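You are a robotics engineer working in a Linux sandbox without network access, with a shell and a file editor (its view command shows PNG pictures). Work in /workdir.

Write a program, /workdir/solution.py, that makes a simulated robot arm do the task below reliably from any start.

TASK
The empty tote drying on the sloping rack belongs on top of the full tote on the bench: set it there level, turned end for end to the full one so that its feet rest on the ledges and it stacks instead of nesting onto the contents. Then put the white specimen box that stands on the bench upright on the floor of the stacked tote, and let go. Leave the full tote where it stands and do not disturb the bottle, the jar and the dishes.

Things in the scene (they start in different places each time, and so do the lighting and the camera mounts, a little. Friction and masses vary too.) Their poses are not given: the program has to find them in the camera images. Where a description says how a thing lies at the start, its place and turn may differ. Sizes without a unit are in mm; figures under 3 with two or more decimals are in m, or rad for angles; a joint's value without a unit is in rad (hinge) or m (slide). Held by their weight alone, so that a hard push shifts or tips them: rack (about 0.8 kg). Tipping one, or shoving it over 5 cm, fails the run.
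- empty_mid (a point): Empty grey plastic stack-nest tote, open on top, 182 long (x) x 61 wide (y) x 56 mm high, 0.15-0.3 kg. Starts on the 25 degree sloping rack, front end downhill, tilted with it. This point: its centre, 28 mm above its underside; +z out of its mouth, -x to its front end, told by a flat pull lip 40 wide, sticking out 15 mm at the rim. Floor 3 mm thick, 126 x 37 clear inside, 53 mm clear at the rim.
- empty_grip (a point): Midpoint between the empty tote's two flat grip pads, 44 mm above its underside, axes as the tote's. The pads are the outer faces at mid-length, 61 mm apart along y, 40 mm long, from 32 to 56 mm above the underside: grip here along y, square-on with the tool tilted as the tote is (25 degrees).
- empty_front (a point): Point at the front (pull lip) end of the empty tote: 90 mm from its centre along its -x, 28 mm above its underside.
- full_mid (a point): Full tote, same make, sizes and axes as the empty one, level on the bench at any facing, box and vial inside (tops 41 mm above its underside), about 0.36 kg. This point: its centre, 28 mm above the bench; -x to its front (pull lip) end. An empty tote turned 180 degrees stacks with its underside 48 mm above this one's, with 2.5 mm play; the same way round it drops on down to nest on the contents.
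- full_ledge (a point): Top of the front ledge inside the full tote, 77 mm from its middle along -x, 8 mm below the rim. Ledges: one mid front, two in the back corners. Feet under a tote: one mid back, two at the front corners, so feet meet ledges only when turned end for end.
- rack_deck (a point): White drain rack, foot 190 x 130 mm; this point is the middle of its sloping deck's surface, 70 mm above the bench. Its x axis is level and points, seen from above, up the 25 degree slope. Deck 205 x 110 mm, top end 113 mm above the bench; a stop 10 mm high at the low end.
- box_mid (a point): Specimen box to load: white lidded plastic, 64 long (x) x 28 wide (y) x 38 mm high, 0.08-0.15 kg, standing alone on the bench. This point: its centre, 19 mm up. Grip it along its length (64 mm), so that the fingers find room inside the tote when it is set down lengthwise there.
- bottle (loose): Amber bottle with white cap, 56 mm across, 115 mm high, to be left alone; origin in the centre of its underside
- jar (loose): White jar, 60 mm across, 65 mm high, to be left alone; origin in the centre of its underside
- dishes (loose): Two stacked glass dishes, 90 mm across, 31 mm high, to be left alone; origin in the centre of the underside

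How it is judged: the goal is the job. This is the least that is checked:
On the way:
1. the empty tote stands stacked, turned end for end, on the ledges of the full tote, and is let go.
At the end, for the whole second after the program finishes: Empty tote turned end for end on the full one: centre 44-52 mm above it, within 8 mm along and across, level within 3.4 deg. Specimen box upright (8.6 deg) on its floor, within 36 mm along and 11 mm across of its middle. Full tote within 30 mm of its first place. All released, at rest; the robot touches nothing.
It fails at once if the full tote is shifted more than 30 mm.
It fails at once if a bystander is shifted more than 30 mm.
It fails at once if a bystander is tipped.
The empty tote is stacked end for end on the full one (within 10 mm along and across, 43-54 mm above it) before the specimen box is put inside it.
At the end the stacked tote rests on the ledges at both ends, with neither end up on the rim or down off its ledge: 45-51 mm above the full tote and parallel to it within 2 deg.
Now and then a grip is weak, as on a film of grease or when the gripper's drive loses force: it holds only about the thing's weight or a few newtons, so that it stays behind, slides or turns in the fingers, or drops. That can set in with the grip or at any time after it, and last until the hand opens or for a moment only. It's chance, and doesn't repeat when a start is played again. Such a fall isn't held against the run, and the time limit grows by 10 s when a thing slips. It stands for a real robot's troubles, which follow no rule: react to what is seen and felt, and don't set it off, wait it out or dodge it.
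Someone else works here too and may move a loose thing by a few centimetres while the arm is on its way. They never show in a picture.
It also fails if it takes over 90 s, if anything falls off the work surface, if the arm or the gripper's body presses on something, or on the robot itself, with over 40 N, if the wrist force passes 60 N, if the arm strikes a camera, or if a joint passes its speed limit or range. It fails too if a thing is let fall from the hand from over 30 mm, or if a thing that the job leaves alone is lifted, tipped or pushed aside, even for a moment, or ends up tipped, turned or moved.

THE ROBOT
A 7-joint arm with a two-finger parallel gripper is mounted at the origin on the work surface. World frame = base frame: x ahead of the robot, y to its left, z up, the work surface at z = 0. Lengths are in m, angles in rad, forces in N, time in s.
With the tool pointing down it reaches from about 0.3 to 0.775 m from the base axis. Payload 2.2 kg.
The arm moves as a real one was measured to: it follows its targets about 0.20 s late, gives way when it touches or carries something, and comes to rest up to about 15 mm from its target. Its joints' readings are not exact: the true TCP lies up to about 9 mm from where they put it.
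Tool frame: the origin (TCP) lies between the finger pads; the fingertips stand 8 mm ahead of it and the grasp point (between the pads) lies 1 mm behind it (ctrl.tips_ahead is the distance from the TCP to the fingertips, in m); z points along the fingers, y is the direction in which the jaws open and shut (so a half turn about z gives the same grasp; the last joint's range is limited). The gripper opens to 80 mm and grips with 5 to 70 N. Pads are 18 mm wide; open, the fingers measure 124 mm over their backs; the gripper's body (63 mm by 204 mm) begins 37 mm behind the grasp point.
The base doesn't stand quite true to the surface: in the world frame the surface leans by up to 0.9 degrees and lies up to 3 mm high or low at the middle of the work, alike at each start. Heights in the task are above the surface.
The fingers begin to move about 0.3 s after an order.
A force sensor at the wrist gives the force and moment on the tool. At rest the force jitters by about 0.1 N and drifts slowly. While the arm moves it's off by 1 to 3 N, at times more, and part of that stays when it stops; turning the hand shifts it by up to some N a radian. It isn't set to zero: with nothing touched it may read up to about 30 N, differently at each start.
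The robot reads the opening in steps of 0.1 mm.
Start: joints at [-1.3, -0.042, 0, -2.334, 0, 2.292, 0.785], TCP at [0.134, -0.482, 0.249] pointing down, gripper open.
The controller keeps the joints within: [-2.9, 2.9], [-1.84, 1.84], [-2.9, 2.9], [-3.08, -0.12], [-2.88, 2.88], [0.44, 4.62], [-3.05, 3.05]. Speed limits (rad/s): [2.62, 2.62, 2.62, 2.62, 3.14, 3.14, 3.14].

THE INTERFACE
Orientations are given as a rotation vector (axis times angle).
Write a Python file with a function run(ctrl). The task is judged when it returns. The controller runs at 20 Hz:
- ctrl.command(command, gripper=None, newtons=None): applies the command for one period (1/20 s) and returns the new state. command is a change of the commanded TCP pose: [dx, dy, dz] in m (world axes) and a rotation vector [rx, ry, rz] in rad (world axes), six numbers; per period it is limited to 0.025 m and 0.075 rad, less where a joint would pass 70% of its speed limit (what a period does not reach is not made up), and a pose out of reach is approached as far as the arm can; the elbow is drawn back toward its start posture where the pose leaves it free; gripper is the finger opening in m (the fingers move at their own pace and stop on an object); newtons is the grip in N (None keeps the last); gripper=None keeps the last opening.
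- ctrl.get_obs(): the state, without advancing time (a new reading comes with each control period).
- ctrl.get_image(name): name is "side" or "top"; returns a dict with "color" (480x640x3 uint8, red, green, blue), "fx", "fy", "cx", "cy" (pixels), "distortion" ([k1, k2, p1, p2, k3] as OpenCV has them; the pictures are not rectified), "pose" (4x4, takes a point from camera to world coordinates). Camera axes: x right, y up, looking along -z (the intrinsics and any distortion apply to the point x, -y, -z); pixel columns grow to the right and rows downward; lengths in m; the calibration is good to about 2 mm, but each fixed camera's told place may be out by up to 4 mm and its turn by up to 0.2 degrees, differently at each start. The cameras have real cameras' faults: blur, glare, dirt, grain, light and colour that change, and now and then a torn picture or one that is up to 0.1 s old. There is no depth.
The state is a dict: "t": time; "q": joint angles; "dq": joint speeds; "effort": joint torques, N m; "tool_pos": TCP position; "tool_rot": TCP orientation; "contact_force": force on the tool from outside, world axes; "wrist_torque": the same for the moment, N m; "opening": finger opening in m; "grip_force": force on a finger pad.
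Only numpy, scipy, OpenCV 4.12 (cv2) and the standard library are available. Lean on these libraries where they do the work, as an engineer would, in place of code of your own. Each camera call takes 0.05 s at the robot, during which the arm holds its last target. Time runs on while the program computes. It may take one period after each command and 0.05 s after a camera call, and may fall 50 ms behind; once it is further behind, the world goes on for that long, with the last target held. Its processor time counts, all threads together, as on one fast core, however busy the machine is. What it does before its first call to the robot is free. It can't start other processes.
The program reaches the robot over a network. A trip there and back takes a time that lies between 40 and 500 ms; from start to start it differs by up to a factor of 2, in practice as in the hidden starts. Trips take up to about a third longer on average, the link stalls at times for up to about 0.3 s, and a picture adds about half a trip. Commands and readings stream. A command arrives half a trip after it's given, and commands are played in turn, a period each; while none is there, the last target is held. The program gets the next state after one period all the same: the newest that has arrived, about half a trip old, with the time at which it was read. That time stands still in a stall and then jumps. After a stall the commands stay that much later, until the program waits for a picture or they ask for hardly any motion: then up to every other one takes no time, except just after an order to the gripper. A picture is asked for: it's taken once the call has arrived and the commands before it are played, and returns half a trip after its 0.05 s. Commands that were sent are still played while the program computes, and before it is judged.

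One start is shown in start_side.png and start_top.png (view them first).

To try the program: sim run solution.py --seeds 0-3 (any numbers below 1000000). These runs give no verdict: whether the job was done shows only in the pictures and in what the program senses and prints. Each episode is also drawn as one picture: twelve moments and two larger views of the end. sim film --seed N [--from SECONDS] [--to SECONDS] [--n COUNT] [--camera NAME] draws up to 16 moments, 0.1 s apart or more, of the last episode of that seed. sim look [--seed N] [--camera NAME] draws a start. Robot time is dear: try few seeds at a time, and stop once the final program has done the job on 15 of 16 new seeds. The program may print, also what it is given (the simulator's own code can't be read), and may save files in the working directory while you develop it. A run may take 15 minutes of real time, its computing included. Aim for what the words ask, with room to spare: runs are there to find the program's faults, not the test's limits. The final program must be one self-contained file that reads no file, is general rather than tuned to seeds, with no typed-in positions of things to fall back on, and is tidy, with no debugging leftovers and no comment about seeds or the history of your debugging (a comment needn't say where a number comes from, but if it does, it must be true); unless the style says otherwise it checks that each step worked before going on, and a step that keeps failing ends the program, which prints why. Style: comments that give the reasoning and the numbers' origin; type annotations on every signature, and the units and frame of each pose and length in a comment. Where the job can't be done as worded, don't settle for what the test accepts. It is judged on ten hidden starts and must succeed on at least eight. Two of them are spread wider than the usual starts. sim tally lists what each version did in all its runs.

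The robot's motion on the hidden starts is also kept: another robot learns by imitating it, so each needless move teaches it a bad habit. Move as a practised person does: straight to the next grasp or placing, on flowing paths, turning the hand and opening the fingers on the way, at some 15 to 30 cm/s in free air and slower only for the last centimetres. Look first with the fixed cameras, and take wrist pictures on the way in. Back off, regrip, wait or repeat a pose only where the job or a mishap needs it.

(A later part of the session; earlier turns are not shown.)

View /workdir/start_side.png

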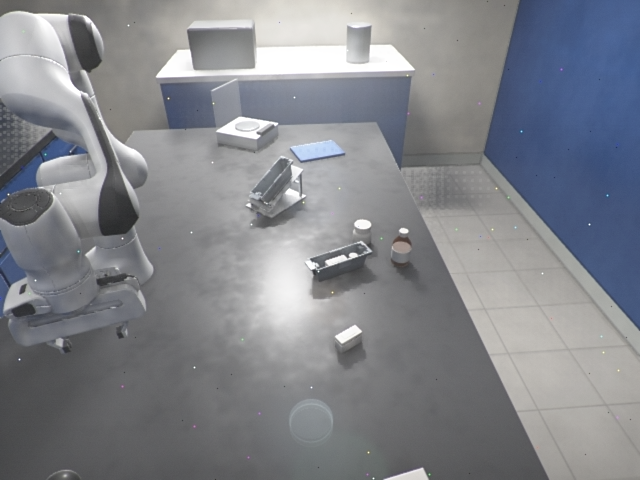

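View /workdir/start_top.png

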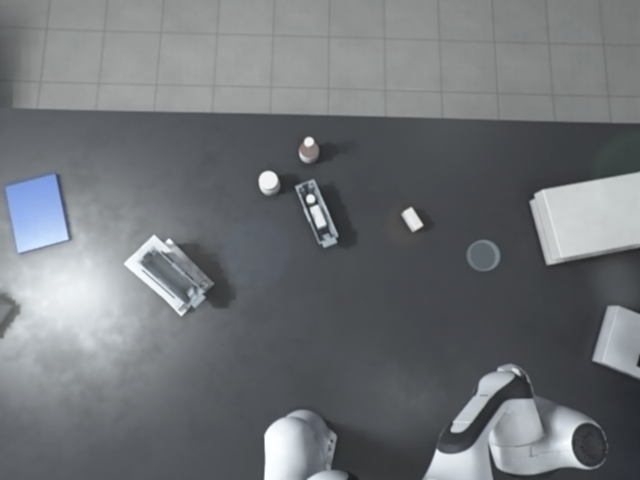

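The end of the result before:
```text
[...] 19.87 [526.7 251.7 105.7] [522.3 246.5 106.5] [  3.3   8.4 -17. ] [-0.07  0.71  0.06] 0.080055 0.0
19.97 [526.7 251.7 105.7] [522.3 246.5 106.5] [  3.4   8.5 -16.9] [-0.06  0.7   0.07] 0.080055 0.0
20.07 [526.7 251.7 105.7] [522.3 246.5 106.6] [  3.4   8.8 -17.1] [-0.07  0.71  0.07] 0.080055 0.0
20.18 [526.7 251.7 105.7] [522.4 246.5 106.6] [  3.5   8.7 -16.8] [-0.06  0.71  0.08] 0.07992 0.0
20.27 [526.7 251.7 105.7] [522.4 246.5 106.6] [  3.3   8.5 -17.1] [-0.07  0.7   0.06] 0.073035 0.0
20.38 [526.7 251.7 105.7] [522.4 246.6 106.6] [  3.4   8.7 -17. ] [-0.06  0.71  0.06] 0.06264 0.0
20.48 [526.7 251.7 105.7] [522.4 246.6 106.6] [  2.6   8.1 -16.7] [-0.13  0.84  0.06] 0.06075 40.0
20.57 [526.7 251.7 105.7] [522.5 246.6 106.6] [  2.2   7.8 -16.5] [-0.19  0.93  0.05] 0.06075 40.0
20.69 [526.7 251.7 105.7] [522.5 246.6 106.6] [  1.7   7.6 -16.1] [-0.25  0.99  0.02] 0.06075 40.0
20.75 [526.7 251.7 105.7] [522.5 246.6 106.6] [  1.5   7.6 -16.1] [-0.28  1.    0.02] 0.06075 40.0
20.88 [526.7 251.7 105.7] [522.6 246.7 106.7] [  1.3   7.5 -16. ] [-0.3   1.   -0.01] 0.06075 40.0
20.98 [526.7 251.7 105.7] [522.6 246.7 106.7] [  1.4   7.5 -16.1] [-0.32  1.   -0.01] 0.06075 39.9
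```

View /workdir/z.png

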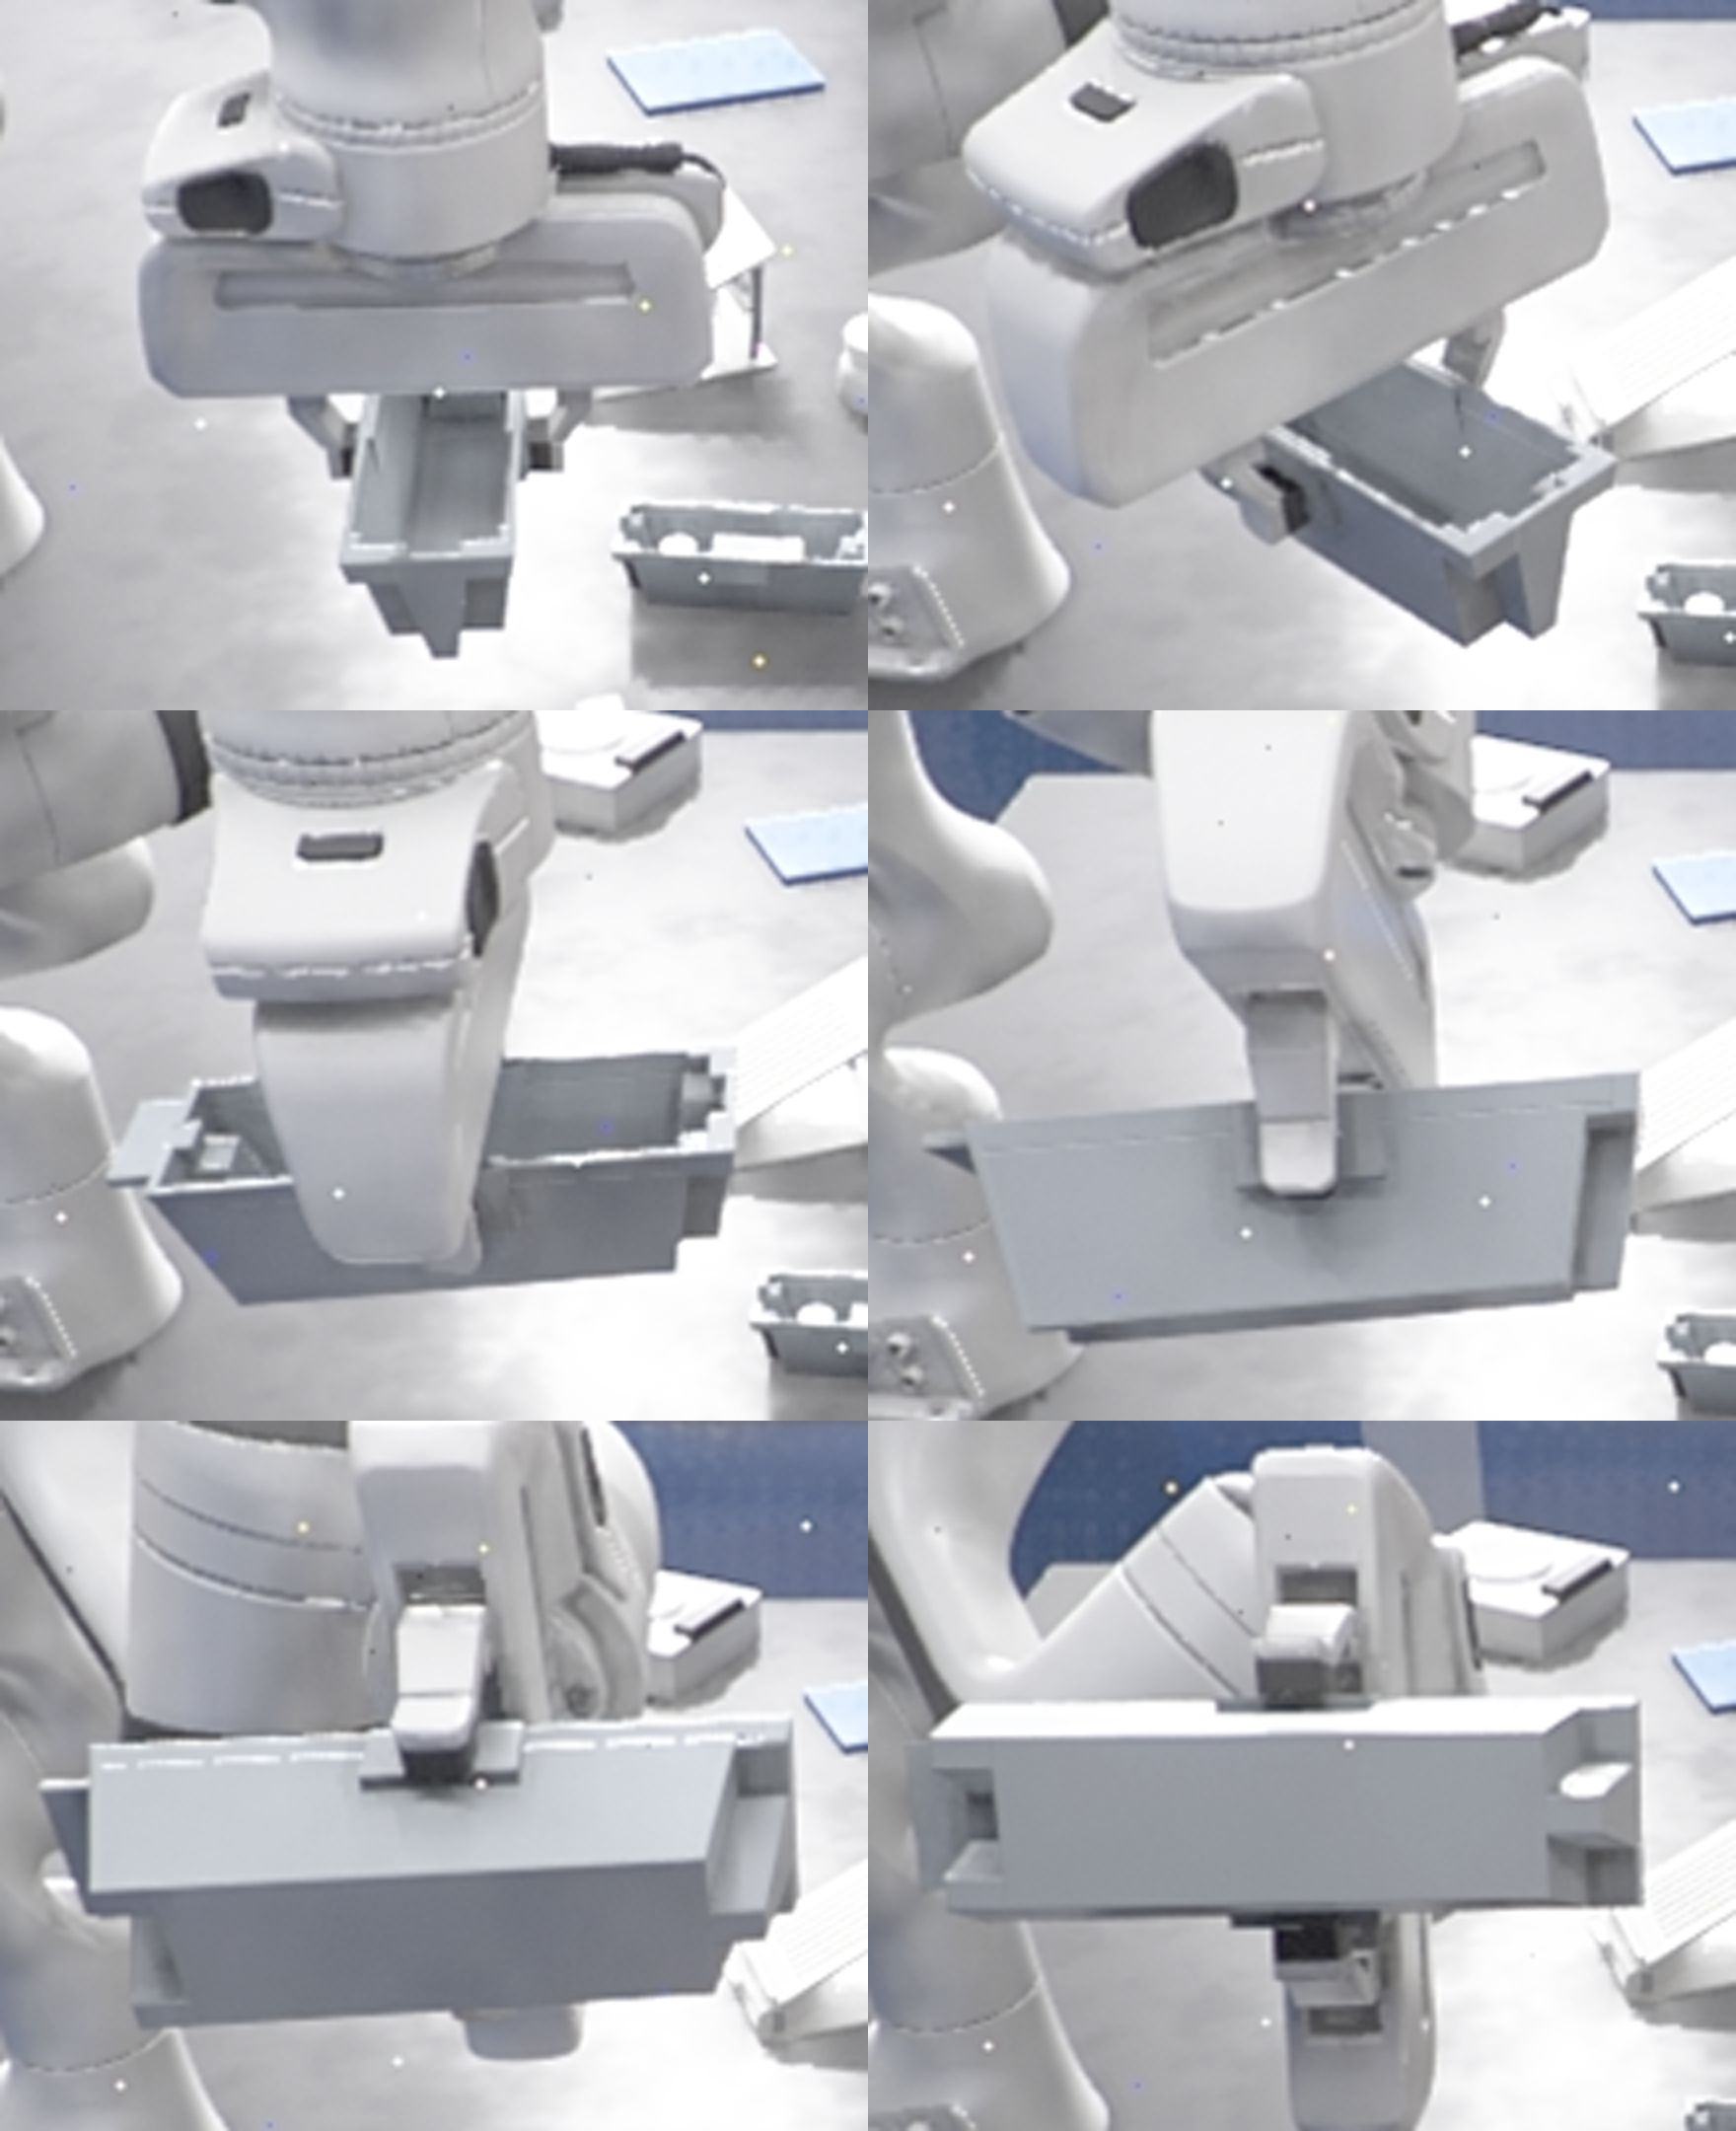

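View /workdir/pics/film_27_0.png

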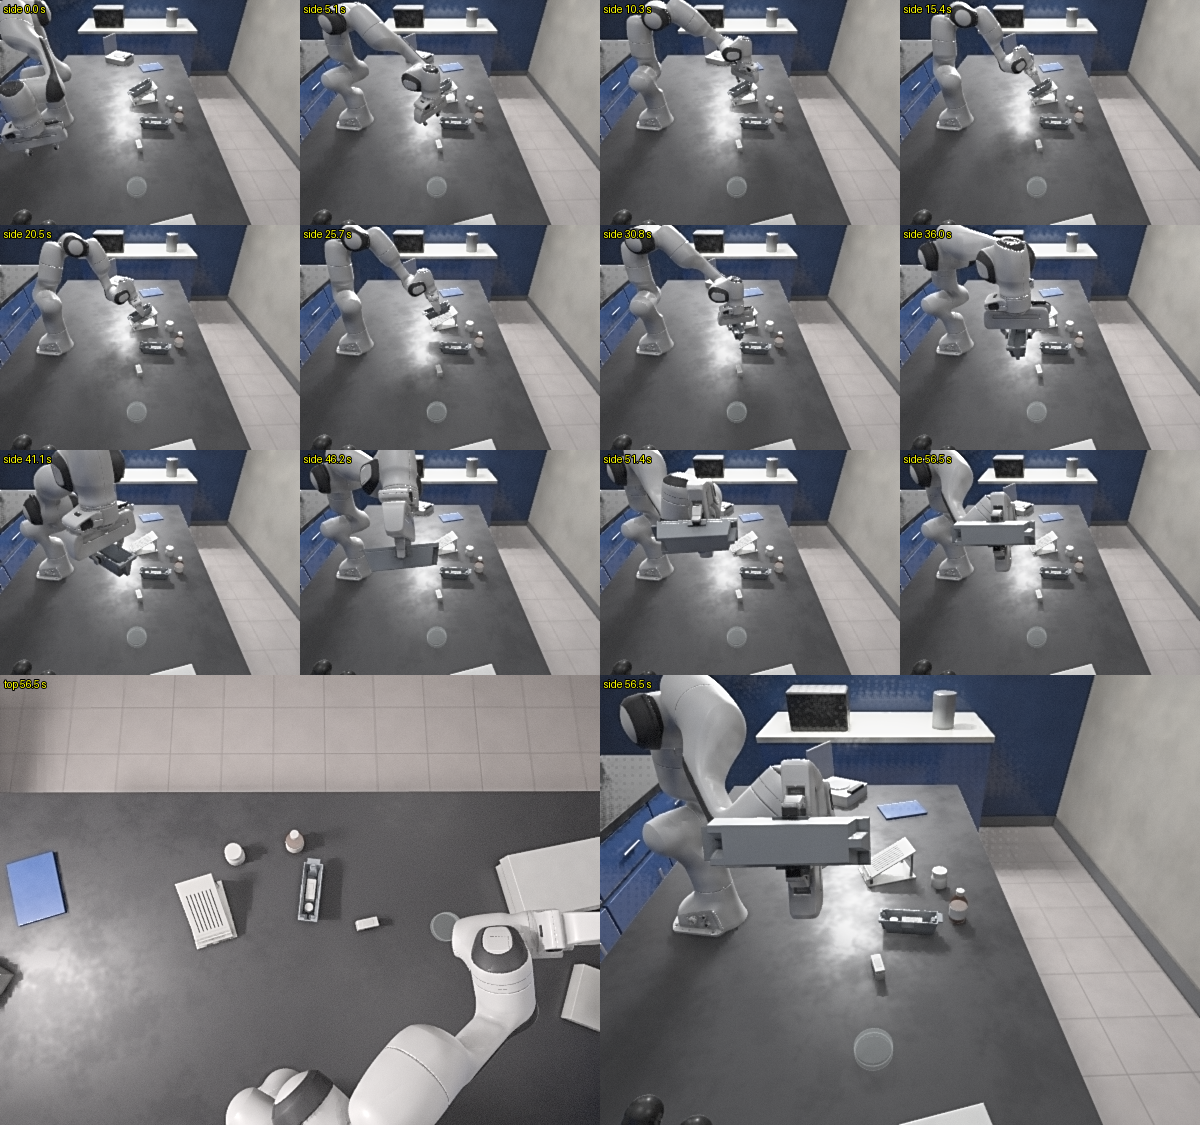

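```bash
cd /workdir; cat > kin.py <<'E'
import numpy as np,cv2
from scipy.spatial.transform import Rotation as Ro
DH=[(0,.333,0),(0,0,-1),(0,.316,1),(.0825,0,1),(-.0825,.384,-1),(0,0,1),(.088,0,1)]
def frames(q,tcp=.2104):
    T=np.eye(4);F=[]
    for (a,d,s),t in zip(DH,q):
        c=1-abs(s);ct,st=np.cos(t),np.sin(t)
        T=T@np.array([[ct,-st,0,a],[st*c,ct*c,-s,-s*d],[st*s,ct*s,c,c*d],[0,0,0,1]]);F.append(T)
    h=.5**.5
    F.append(T@np.array([[h,h,0,0],[-h,h,0,0],[0,0,1,tcp],[0,0,0,1]]));return np.array(F)
def jac(F):
    z=F[:7,:3,2];return np.vstack([np.cross(z,F[7,:3,3]-F[:7,:3,3]).T,z.T])
E
cat > id1.py <<'E'
from kin import *
import pickle
np.set_printoptions(suppress=True,linewidth=200,precision=2)
L,I=pickle.load(open('data/ex1.pkl','rb'))
for i in I[::4]:
    o=i[2];T=frames(o['q'])[7];print(T[:3,:3].T@(o['tool_pos']-T[:3,3])*1e3,(Ro.from_matrix(T[:3,:3]).inv()*Ro.from_rotvec(o['tool_rot'])).as_rotvec()*1e3)
q0=I[0][2]['q']
def ik(al):
    q=q0.copy();Q=[]
    for p,r,o in L[:600]:
        for it in range(3):
            F=frames(q);J=jac(F);e=np.r_[p-F[7,:3,3],(Ro.from_rotvec(r)*Ro.from_matrix(F[7,:3,:3]).inv()).as_rotvec()]
            P=np.linalg.pinv(J);q=q+P@e+(it==0)*al*(np.eye(7)-P@J)@(q0-q)
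        Q.append(q)
    return np.array(Q)
qo=np.array([o['q'] for p,r,o in L[:600]])
for al in (0,.01,.02,.05,.1,.2):
    Q=ik(al);print(al,np.std(Q[:-7]-qo[7:],0)*1e3)
E
python3 id1.py
```

```text
[ 0.  -0.   0.8] [ 0. -0.  0.]
[-0.  -0.   0.8] [ 0. -0.  0.]
[-0.  -0.   0.8] [ 0. -0.  0.]
[-0.   0.   0.8] [0. 0. 0.]
[ 0.  -0.   0.8] [ 0. -0.  0.]
0 [223.32  32.28 211.57  53.14 341.77  45.34 273.42]
0.01 [227.87  31.85 219.11  52.68 334.9   43.87 269.  ]
0.02 [237.6   31.91 229.6   52.72 334.02  43.77 268.5 ]
0.05 [250.37  32.43 244.64  51.73 322.81  41.23 260.43]
0.1 [272.61  33.18 269.22  48.74 275.69  37.21 223.39]
0.2 [299.09  32.26 289.83  45.26 246.83  37.23 199.04]
```

```bash
cd /workdir; sed -i 's/tcp=.2104/tcp=.2112/' kin.py; cat >> id1.py <<'E'
Q=ik(0)
for k in range(0,600,20):print(k,Q[k],qo[k],L[k][2]['effort'])
E
python3 id1.py | tail -30; cat > plot.py <<'E'
import cv2,numpy as np
def plot(rows,fn='z.png',W=1700,H=200):
    O=[]
    for r in rows:
        im=np.full((H,W,3),255,np.uint8);lo=min(np.min(c) for c in r);hi=max(np.max(c) for c in r)+1e-9
        y=lambda v:(H-5-(v-lo)/(hi-lo)*(H-10))
        cv2.line(im,(0,int(y(0))),(W,int(y(0))),(190,)*3);cv2.line(im,(0,0),(W,0),(0,)*3)
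        for c,col in zip(r,[(0,0,255),(0,150,0),(255,0,0),(0,0,0)]):
            cv2.polylines(im,[np.c_[np.linspace(0,W,len(c)),y(np.array(c))].astype(np.int32)],False,col,1,cv2.LINE_AA)
        cv2.putText(im,f'{lo:.3g}..{hi:.3g}',(3,15),0,.5,(0,0,0));O.append(im)
    cv2.imwrite(fn,np.vstack(O))
E
```

```text
0 [-1.3  -0.04  0.   -2.33  0.    2.29  0.79] [-1.3  -0.04  0.   -2.33  0.    2.29  0.79] [  0.04 -26.44   0.01  20.71   0.46   2.25  -0.  ]
20 [-1.11 -0.03  0.21 -2.39  0.01  2.37  1.04] [-1.19 -0.04  0.11 -2.37 -0.    2.31  0.91] [  0.75 -26.48   0.26  19.88   1.14   3.02   0.43]
40 [-0.94  0.16  0.35 -2.23 -0.08  2.38  1.3 ] [-0.88  0.09  0.26 -2.29 -0.02  2.37  1.23] [ -0.59 -28.61   0.03  21.07  -0.58   2.96   0.38]
60 [-0.94  0.16  0.35 -2.23 -0.08  2.38  1.3 ] [-0.77  0.14  0.18 -2.25 -0.03  2.37  1.26] [  0.31 -30.57  -0.22  21.19   0.05   2.86   0.21]
80 [-0.86  0.09  0.48 -2.33 -0.06  2.41  0.93] [-0.68  0.14  0.19 -2.26 -0.03  2.38  1.1 ] [  0.53 -32.87   1.26  19.14   0.13   3.05  -0.36]
100 [-0.79  0.08  0.59 -2.34 -0.07  2.41  0.64] [-0.48  0.1   0.26 -2.32 -0.03  2.39  0.67] [ -0.17 -30.4    0.38  18.94   0.19   2.96  -0.37]
120 [-0.79  0.08  0.59 -2.34 -0.07  2.41  0.64] [-0.38  0.1   0.18 -2.32 -0.03  2.39  0.62] [  0.44 -31.04  -0.4   19.02   0.56   2.94  -0.42]
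140 [-0.69  0.12  0.7  -2.27 -0.12  2.37  0.41] [-0.28  0.09  0.19 -2.31 -0.03  2.39  0.5 ] [  0.67 -30.89   1.04  21.     0.43   2.59  -0.37]
160 [-0.59  0.23  0.79 -2.15 -0.22  2.3   0.25] [-0.08  0.13  0.24 -2.21 -0.03  2.35  0.18] [  0.04 -30.42   0.79  21.4   -0.6    1.7   -0.36]
180 [-0.59  0.23  0.79 -2.15 -0.22  2.3   0.25] [ 0.01  0.15  0.17 -2.18 -0.03  2.34  0.13] [  0.6  -31.75   0.06  21.61   0.12   1.74  -0.41]
200 [-0.48  0.17  0.79 -2.38 -0.21  2.73  0.68] [ 0.1   0.15  0.16 -2.26 -0.    2.52  0.31] [  0.78 -33.07   0.39  18.99   1.68   3.17   0.4 ]
220 [-0.03  0.2   0.39 -2.44 -0.83  3.02  1.63] [ 0.42  0.16 -0.01 -2.47 -0.26  3.01  1.08] [  0.31 -29.02  -0.84  16.71  -0.37   3.57   0.3 ]
240 [-0.03  0.2   0.38 -2.44 -0.83  3.02  1.63] [ 0.58  0.17 -0.17 -2.48 -0.37  3.06  1.26] [  0.74 -28.98  -1.24  16.06   0.5    3.63   0.25]
260 [ 0.11  0.36  0.21 -2.31 -1.09  3.06  1.85] [ 0.59  0.27 -0.2  -2.45 -0.37  3.14  1.26] [  0.82 -31.13  -1.63  16.7    2.     3.65   0.07]
280 [ 0.11  0.36  0.21 -2.31 -1.09  3.06  1.85] [ 0.63  0.32 -0.21 -2.43 -0.28  3.16  1.22] [  0.72 -31.94  -2.1   16.06   1.92   3.62  -0.41]
300 [ 0.15  0.43  0.17 -2.25 -1.14  3.07  1.9 ] [ 0.63  0.38 -0.21 -2.39 -0.23  3.18  1.18] [  0.6  -33.24  -1.    16.11   1.86   3.66  -0.42]
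320 [ 0.15  0.43  0.17 -2.25 -1.14  3.07  1.9 ] [ 0.63  0.4  -0.21 -2.38 -0.17  3.18  1.13] [  0.72 -33.67  -1.29  15.94   1.84   3.65  -0.41]
340 [ 0.15  0.43  0.17 -2.25 -1.14  3.07  1.9 ] [ 0.64  0.4  -0.21 -2.38 -0.15  3.18  1.11] [  0.8  -33.64  -1.33  15.87   1.83   3.63  -0.42]
360 [ 0.04  0.28  0.3  -2.37 -0.97  3.04  1.74] [ 0.64  0.4  -0.21 -2.38 -0.12  3.18  1.09] [  1.22 -35.48  -1.94  15.76   1.77   3.66  -0.42]
380 [-0.07  0.16  0.43 -2.47 -0.76  3.02  1.57] [ 0.81  0.18 -0.37 -2.49 -0.16  3.09  1.1 ] [  0.34 -30.13  -2.16  16.75  -0.46   2.74   0.39]
400 [-0.25  0.11  0.58 -2.52 -0.4   2.95  1.24] [ 0.77  0.17 -0.34 -2.5  -0.19  3.08  1.13] [ -1.74 -31.74  -1.56  16.9    1.49   2.71  -0.29]
420 [-0.48  0.03  0.53 -2.42 -0.02  2.51  0.82] [ 0.48  0.05 -0.28 -2.5  -0.01  2.73  0.88] [ -1.15 -28.74  -1.42  20.35   1.71   2.25  -0.41]
440 [-0.5   0.05  0.5  -2.38 -0.04  2.42  0.81] [ 0.29  0.04 -0.29 -2.4  -0.01  2.45  0.8 ] [ -0.64 -27.96   0.29  21.16   1.43   1.96  -0.34]
460 [-0.51  0.05  0.49 -2.38 -0.04  2.42  0.98] [ 0.21  0.04 -0.2  -2.4  -0.01  2.45  0.8 ] [ -1.24 -28.54  -0.04  21.27   1.33   1.96  -0.03]
480 [-0.54  0.06  0.41 -2.36 -0.04  2.42  1.74] [ 0.12  0.04 -0.19 -2.4  -0.01  2.44  1.25] [ -0.99 -28.35  -0.23  21.37   1.48   2.     0.36]
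500 [-0.55  0.07  0.36 -2.34 -0.04  2.41  2.19] [ 0.01  0.06 -0.19 -2.38 -0.01  2.44  1.98] [ -0.89 -29.02  -0.61  21.52   1.71   2.1    0.34]
520 [-0.55  0.07  0.36 -2.34 -0.04  2.41  2.19] [-0.07  0.07 -0.13 -2.37 -0.01  2.43  2.14] [ -1.08 -29.46   0.04  21.57   1.49   2.11   0.4 ]
540 [-0.67  0.01  0.26 -2.21 -0.    2.22  1.95] [-0.16  0.05 -0.14 -2.3  -0.01  2.35  2.07] [ -1.42 -32.54  -1.52  22.67   0.8    2.11  -0.41]
560 [-0.82  0.17  0.11 -1.69 -0.02  1.86  1.65] [-0.39  0.05 -0.23 -1.97 -0.01  2.03  1.75] [  0.6  -30.29   0.16  23.42   1.86   1.98  -0.35]
580 [-0.89  0.4   0.07 -1.21 -0.03  1.61  1.53] [-0.61  0.28 -0.24 -1.44  0.04  1.72  1.53] [ -0.79 -39.18  -1.09  24.81   2.04   2.03  -0.4 ]
```

```bash
cd /workdir; cat > id2.py <<'E'
from kin import *
from plot import plot
import pickle
np.set_printoptions(suppress=True,linewidth=200,precision=2)
L,I=pickle.load(open('data/ex1.pkl','rb'));L=L[:600]
q=np.array([o['q'] for p,r,o in L]);dq=np.array([o['dq'] for p,r,o in L])
S=np.zeros_like(q);s=np.zeros(7)
for k in range(1,len(q)):
    s=np.clip(s+(q[k]-q[k-1])/.001,-1,1);S[k]=s
for d in (4,5,6,7,8):
  A=[];B=[]
  for k in range(10,600):
    p,r,_=L[k-d];o=L[k][2];J=jac(frames(q[k]))
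    e=np.r_[p-o['tool_pos'],(Ro.from_rotvec(r)*Ro.from_rotvec(o['tool_rot']).inv()).as_rotvec()]
    w=np.array([1,1,1,.3,.3,.3])
    A.append(w[:,None]*np.c_[J*S[k],J*dq[k],J*(J[2]*(k>355)*2.)]);B.append(w*e)
  A=np.array(A);B=np.array(B);W=np.repeat(1/(1+np.abs(dq[10:]).max(1)/.1),6)
  x=np.linalg.lstsq(A.reshape(-1,21)*W[:,None],B.ravel()*W,rcond=None)[0];R=B-A@x
  print(d,x.reshape(3,7)*1e3,R.std(0)*1e3)
  if d==7: plot([[B[:,i]*1e3,(A@x)[:,i]*1e3] for i in range(6)]+[[S[10:,0],S[10:,2]*.9,S[10:,4]*.8],[S[10:,1],S[10:,3]*.9,S[10:,5]*.8]])
E
python3 id2.py
```

View /workdir/z.png

```text
4 [[  3.14   3.59   1.26   4.96   8.69  13.13   7.28]
 [154.81 247.2  163.14 250.8  201.7  247.26 238.34]
 [ -0.    10.98  23.72   1.27   4.14   6.29  -0.  ]] [4.43 5.62 4.9  2.65 3.08 9.69]
5 [[  2.87   3.7    1.69   5.01   9.09  13.32   8.43]
 [105.73 202.01 109.92 204.23 151.42 200.54 184.59]
 [ -0.     9.48  19.87   2.57   8.13   7.32  -0.  ]] [4.14 5.35 4.63 2.54 3.   9.39]
6 [[  2.71   3.79   1.96   5.08   9.45  13.46   9.38]
 [ 56.08 155.64  58.22 156.42 102.24 152.69 131.23]
 [  0.     8.23  16.65   3.73  13.95   7.61  -0.  ]] [3.94 5.22 4.46 2.44 2.95 9.28]
7 [[  2.62   3.88   2.08   5.15   9.75  13.58  10.16]
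 [  6.33 108.28   8.03 107.57  54.03 103.93  78.3 ]
 [  0.     7.23  13.74   4.69  19.47   7.48  -0.  ]] [3.83 5.18 4.38 2.36 2.91 9.26]
8 [[  2.55   3.96   2.06   5.24   9.97  13.68  10.77]
 [-43.22  60.15 -40.32  57.89   6.98  54.51  25.89]
 [  0.     6.5   10.93   5.43  23.4    7.14  -0.  ]] [3.78 5.2  4.35 2.28 2.87 9.27]
```

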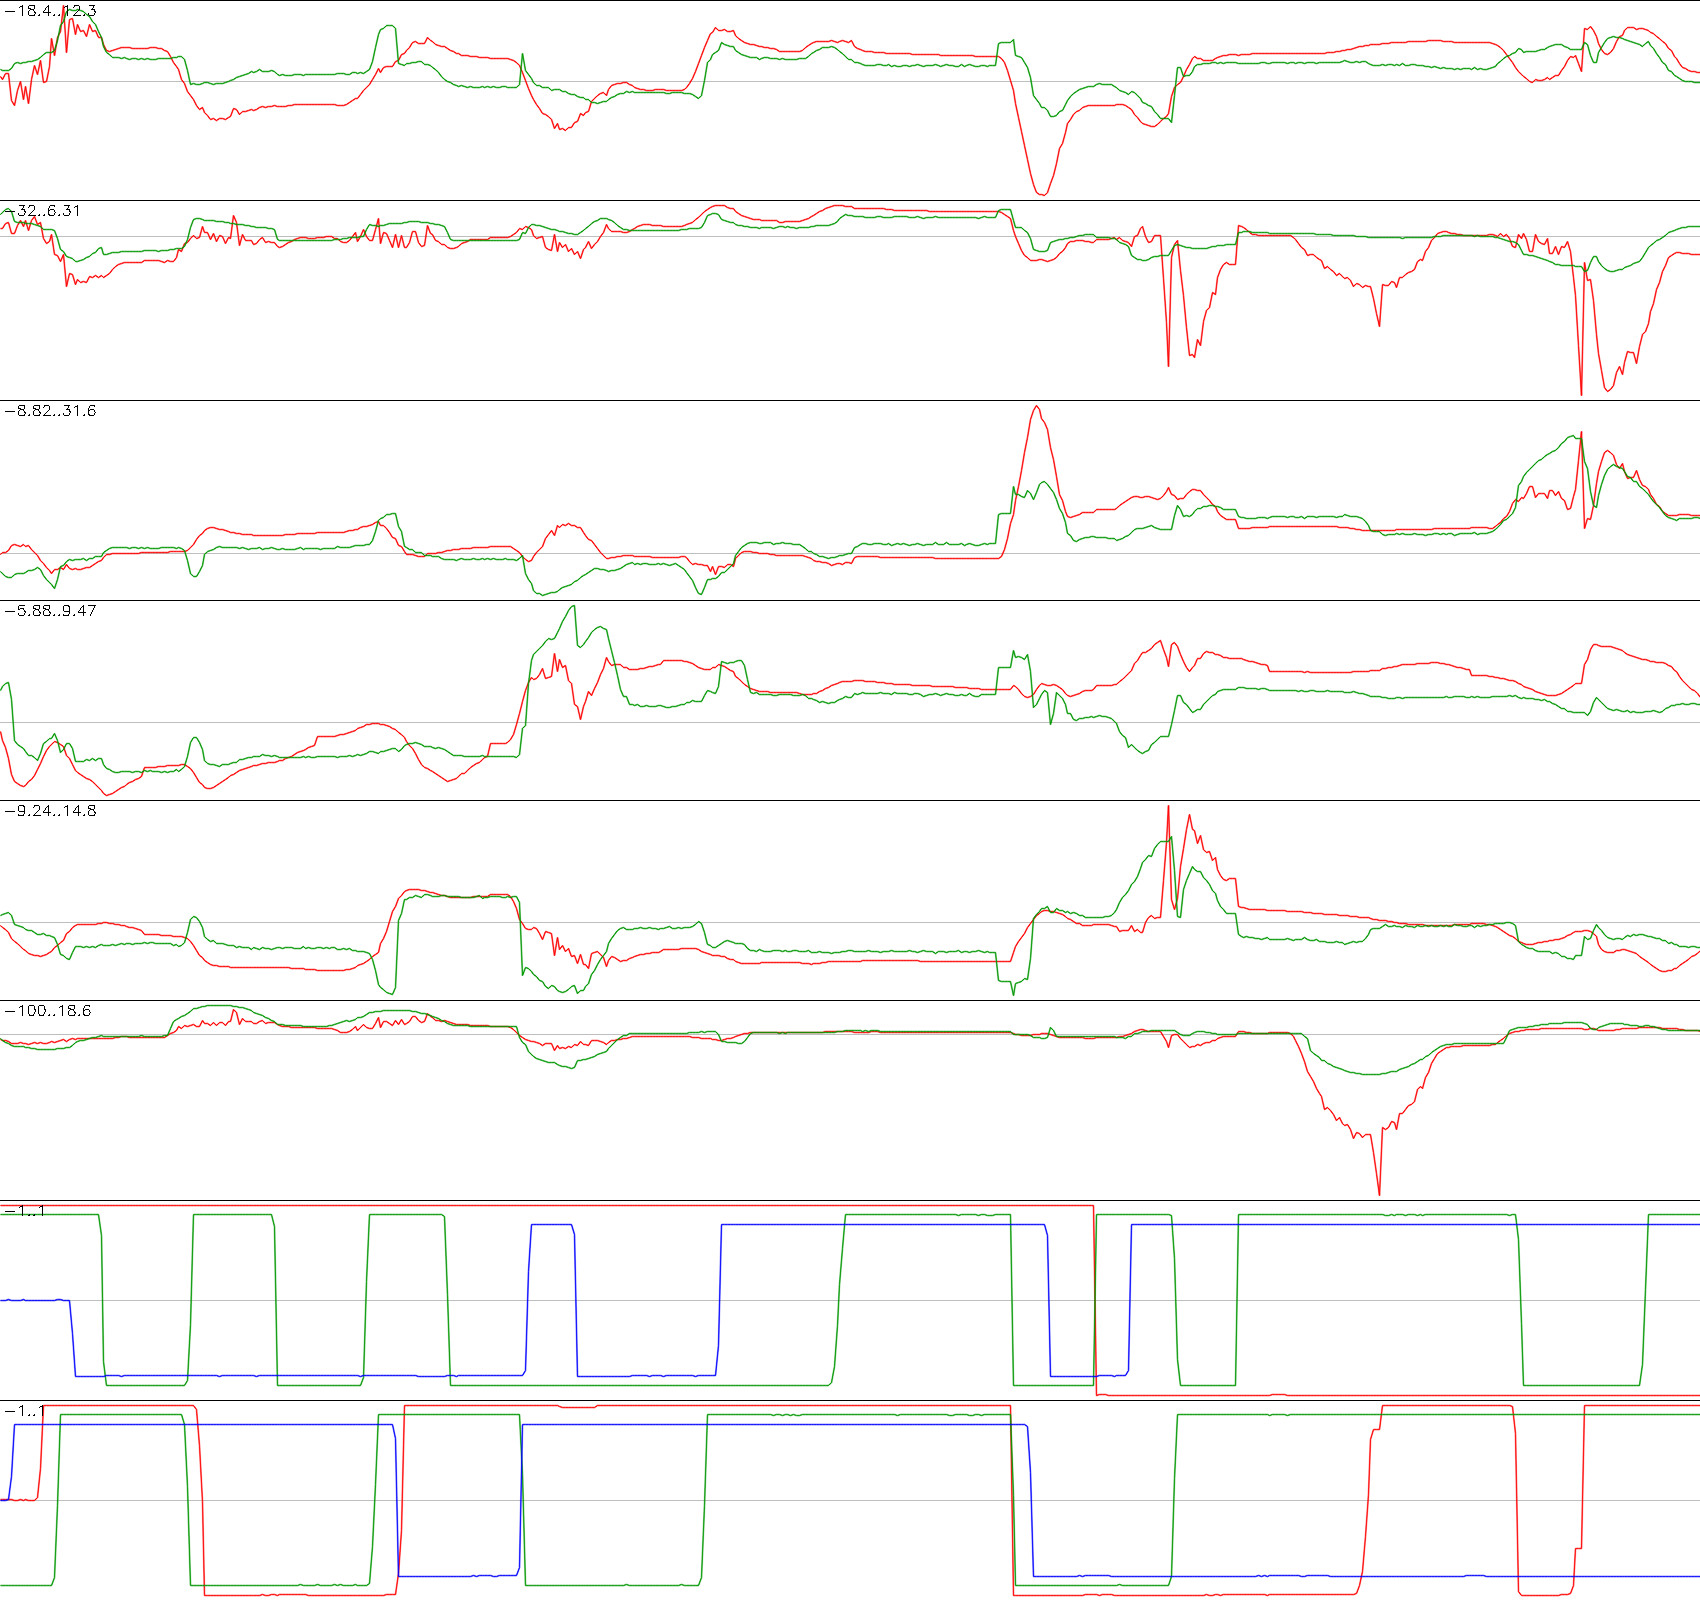

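```bash
cd /workdir; cat > id3.py <<'E'
from kin import *
from plot import plot
import pickle
from scipy.optimize import least_squares
np.set_printoptions(suppress=True,linewidth=200,precision=2)
L,I=pickle.load(open('data/ex1.pkl','rb'));L=L[:620]
q=np.array([o['q'] for p,r,o in L]);dq=np.array([o['dq'] for p,r,o in L]);tau=np.array([o['effort'] for p,r,o in L])
S=np.zeros_like(q);s=np.zeros(7)
for k in range(1,len(q)):
    s=np.clip(s+(q[k]-q[k-1])/.0005,-1,1);S[k]=s
def greg(F):
    Y=np.zeros((7,28))
    for j in range(7):
        a=np.cross([0,0,1],F[j,:3,2])
        for l in range(j,7):
            Y[j,4*l]=a@(F[l,:3,3]-F[j,:3,3]);Y[j,4*l+1:4*l+4]=a@F[l,:3,:3]
    return Y
Fs=[frames(x) for x in q];Js=np.array([jac(F) for F in Fs]);Y=np.array([np.c_[greg(F),J[2]*(k>360)] for k,(F,J) in enumerate(zip(Fs,Js))])
from scipy.ndimage import gaussian_filter1d as gf
ddq=gf(dq,1.5,axis=0,order=1)*20
A=np.array([np.c_[Y[k],np.diag(S[k]),np.diag(dq[k]),np.diag(ddq[k]),np.eye(7)] for k in range(len(q))])
m=np.abs(dq)>.02
x=np.linalg.lstsq(A[m],tau[m],rcond=1e-4)[0];print(x[28],x[29:].reshape(4,7))
G=Y@x[:29]
plot([[(tau-G)[:,j],(A@x-G)[:,j]] for j in range(7)])
ks=[k for k in range(16,620) if np.allclose(L[k][0],L[k-15][0]) and np.allclose(L[k][1],L[k-15][1])]
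E=np.array([np.r_[L[k][0]-L[k][2]['tool_pos'],(Ro.from_rotvec(L[k][1])*Ro.from_rotvec(L[k][2]['tool_rot']).inv()).as_rotvec()] for k in ks])
T=(tau-Y[:,:,:28]@x[:28])[ks];J=Js[ks]
def res(p):
    K=J.transpose(0,2,1)@(np.repeat(p[:2],3)[:,None]*J)+np.diag(p[2]*np.array([40,30,50,25,35,25,10]))
    return (((J@np.linalg.solve(K,(T+p[3:])[...,None]))[...,0]-E)*[1,1,1,.3,.3,.3]).ravel()*1e3
p=np.r_[750,15,1,np.zeros(7)];print(res(p).reshape(-1,6).std(0),E.std(0)*1e3)
r=least_squares(res,p,x_scale=np.r_[100,3,.2,np.ones(7)*.2]);print(r.x,r.fun.reshape(-1,6).std(0))
E
python3 id3.py
```

View /workdir/z.png

```text
1.7767641116218735 [[ 0.91  1.16  0.55  0.98  1.17  0.63  0.42]
 [-0.99  0.29  0.12 -0.22 -0.04 -0.03 -0.1 ]
 [ 1.06  1.18  0.4   0.49  0.06  0.01  0.06]
 [-0.3  -7.05 -0.43  1.5  -0.01  1.05 -0.01]]
[1.09 3.76 2.38 2.49 3.97 0.7 ] [3.2  3.39 3.46 9.21 9.32 9.51]
[403.59  14.5    0.99   0.3    5.81   0.41  -0.66   0.17  -0.55   0.07] [0.59 0.75 0.74 0.47 0.99 0.71]
```

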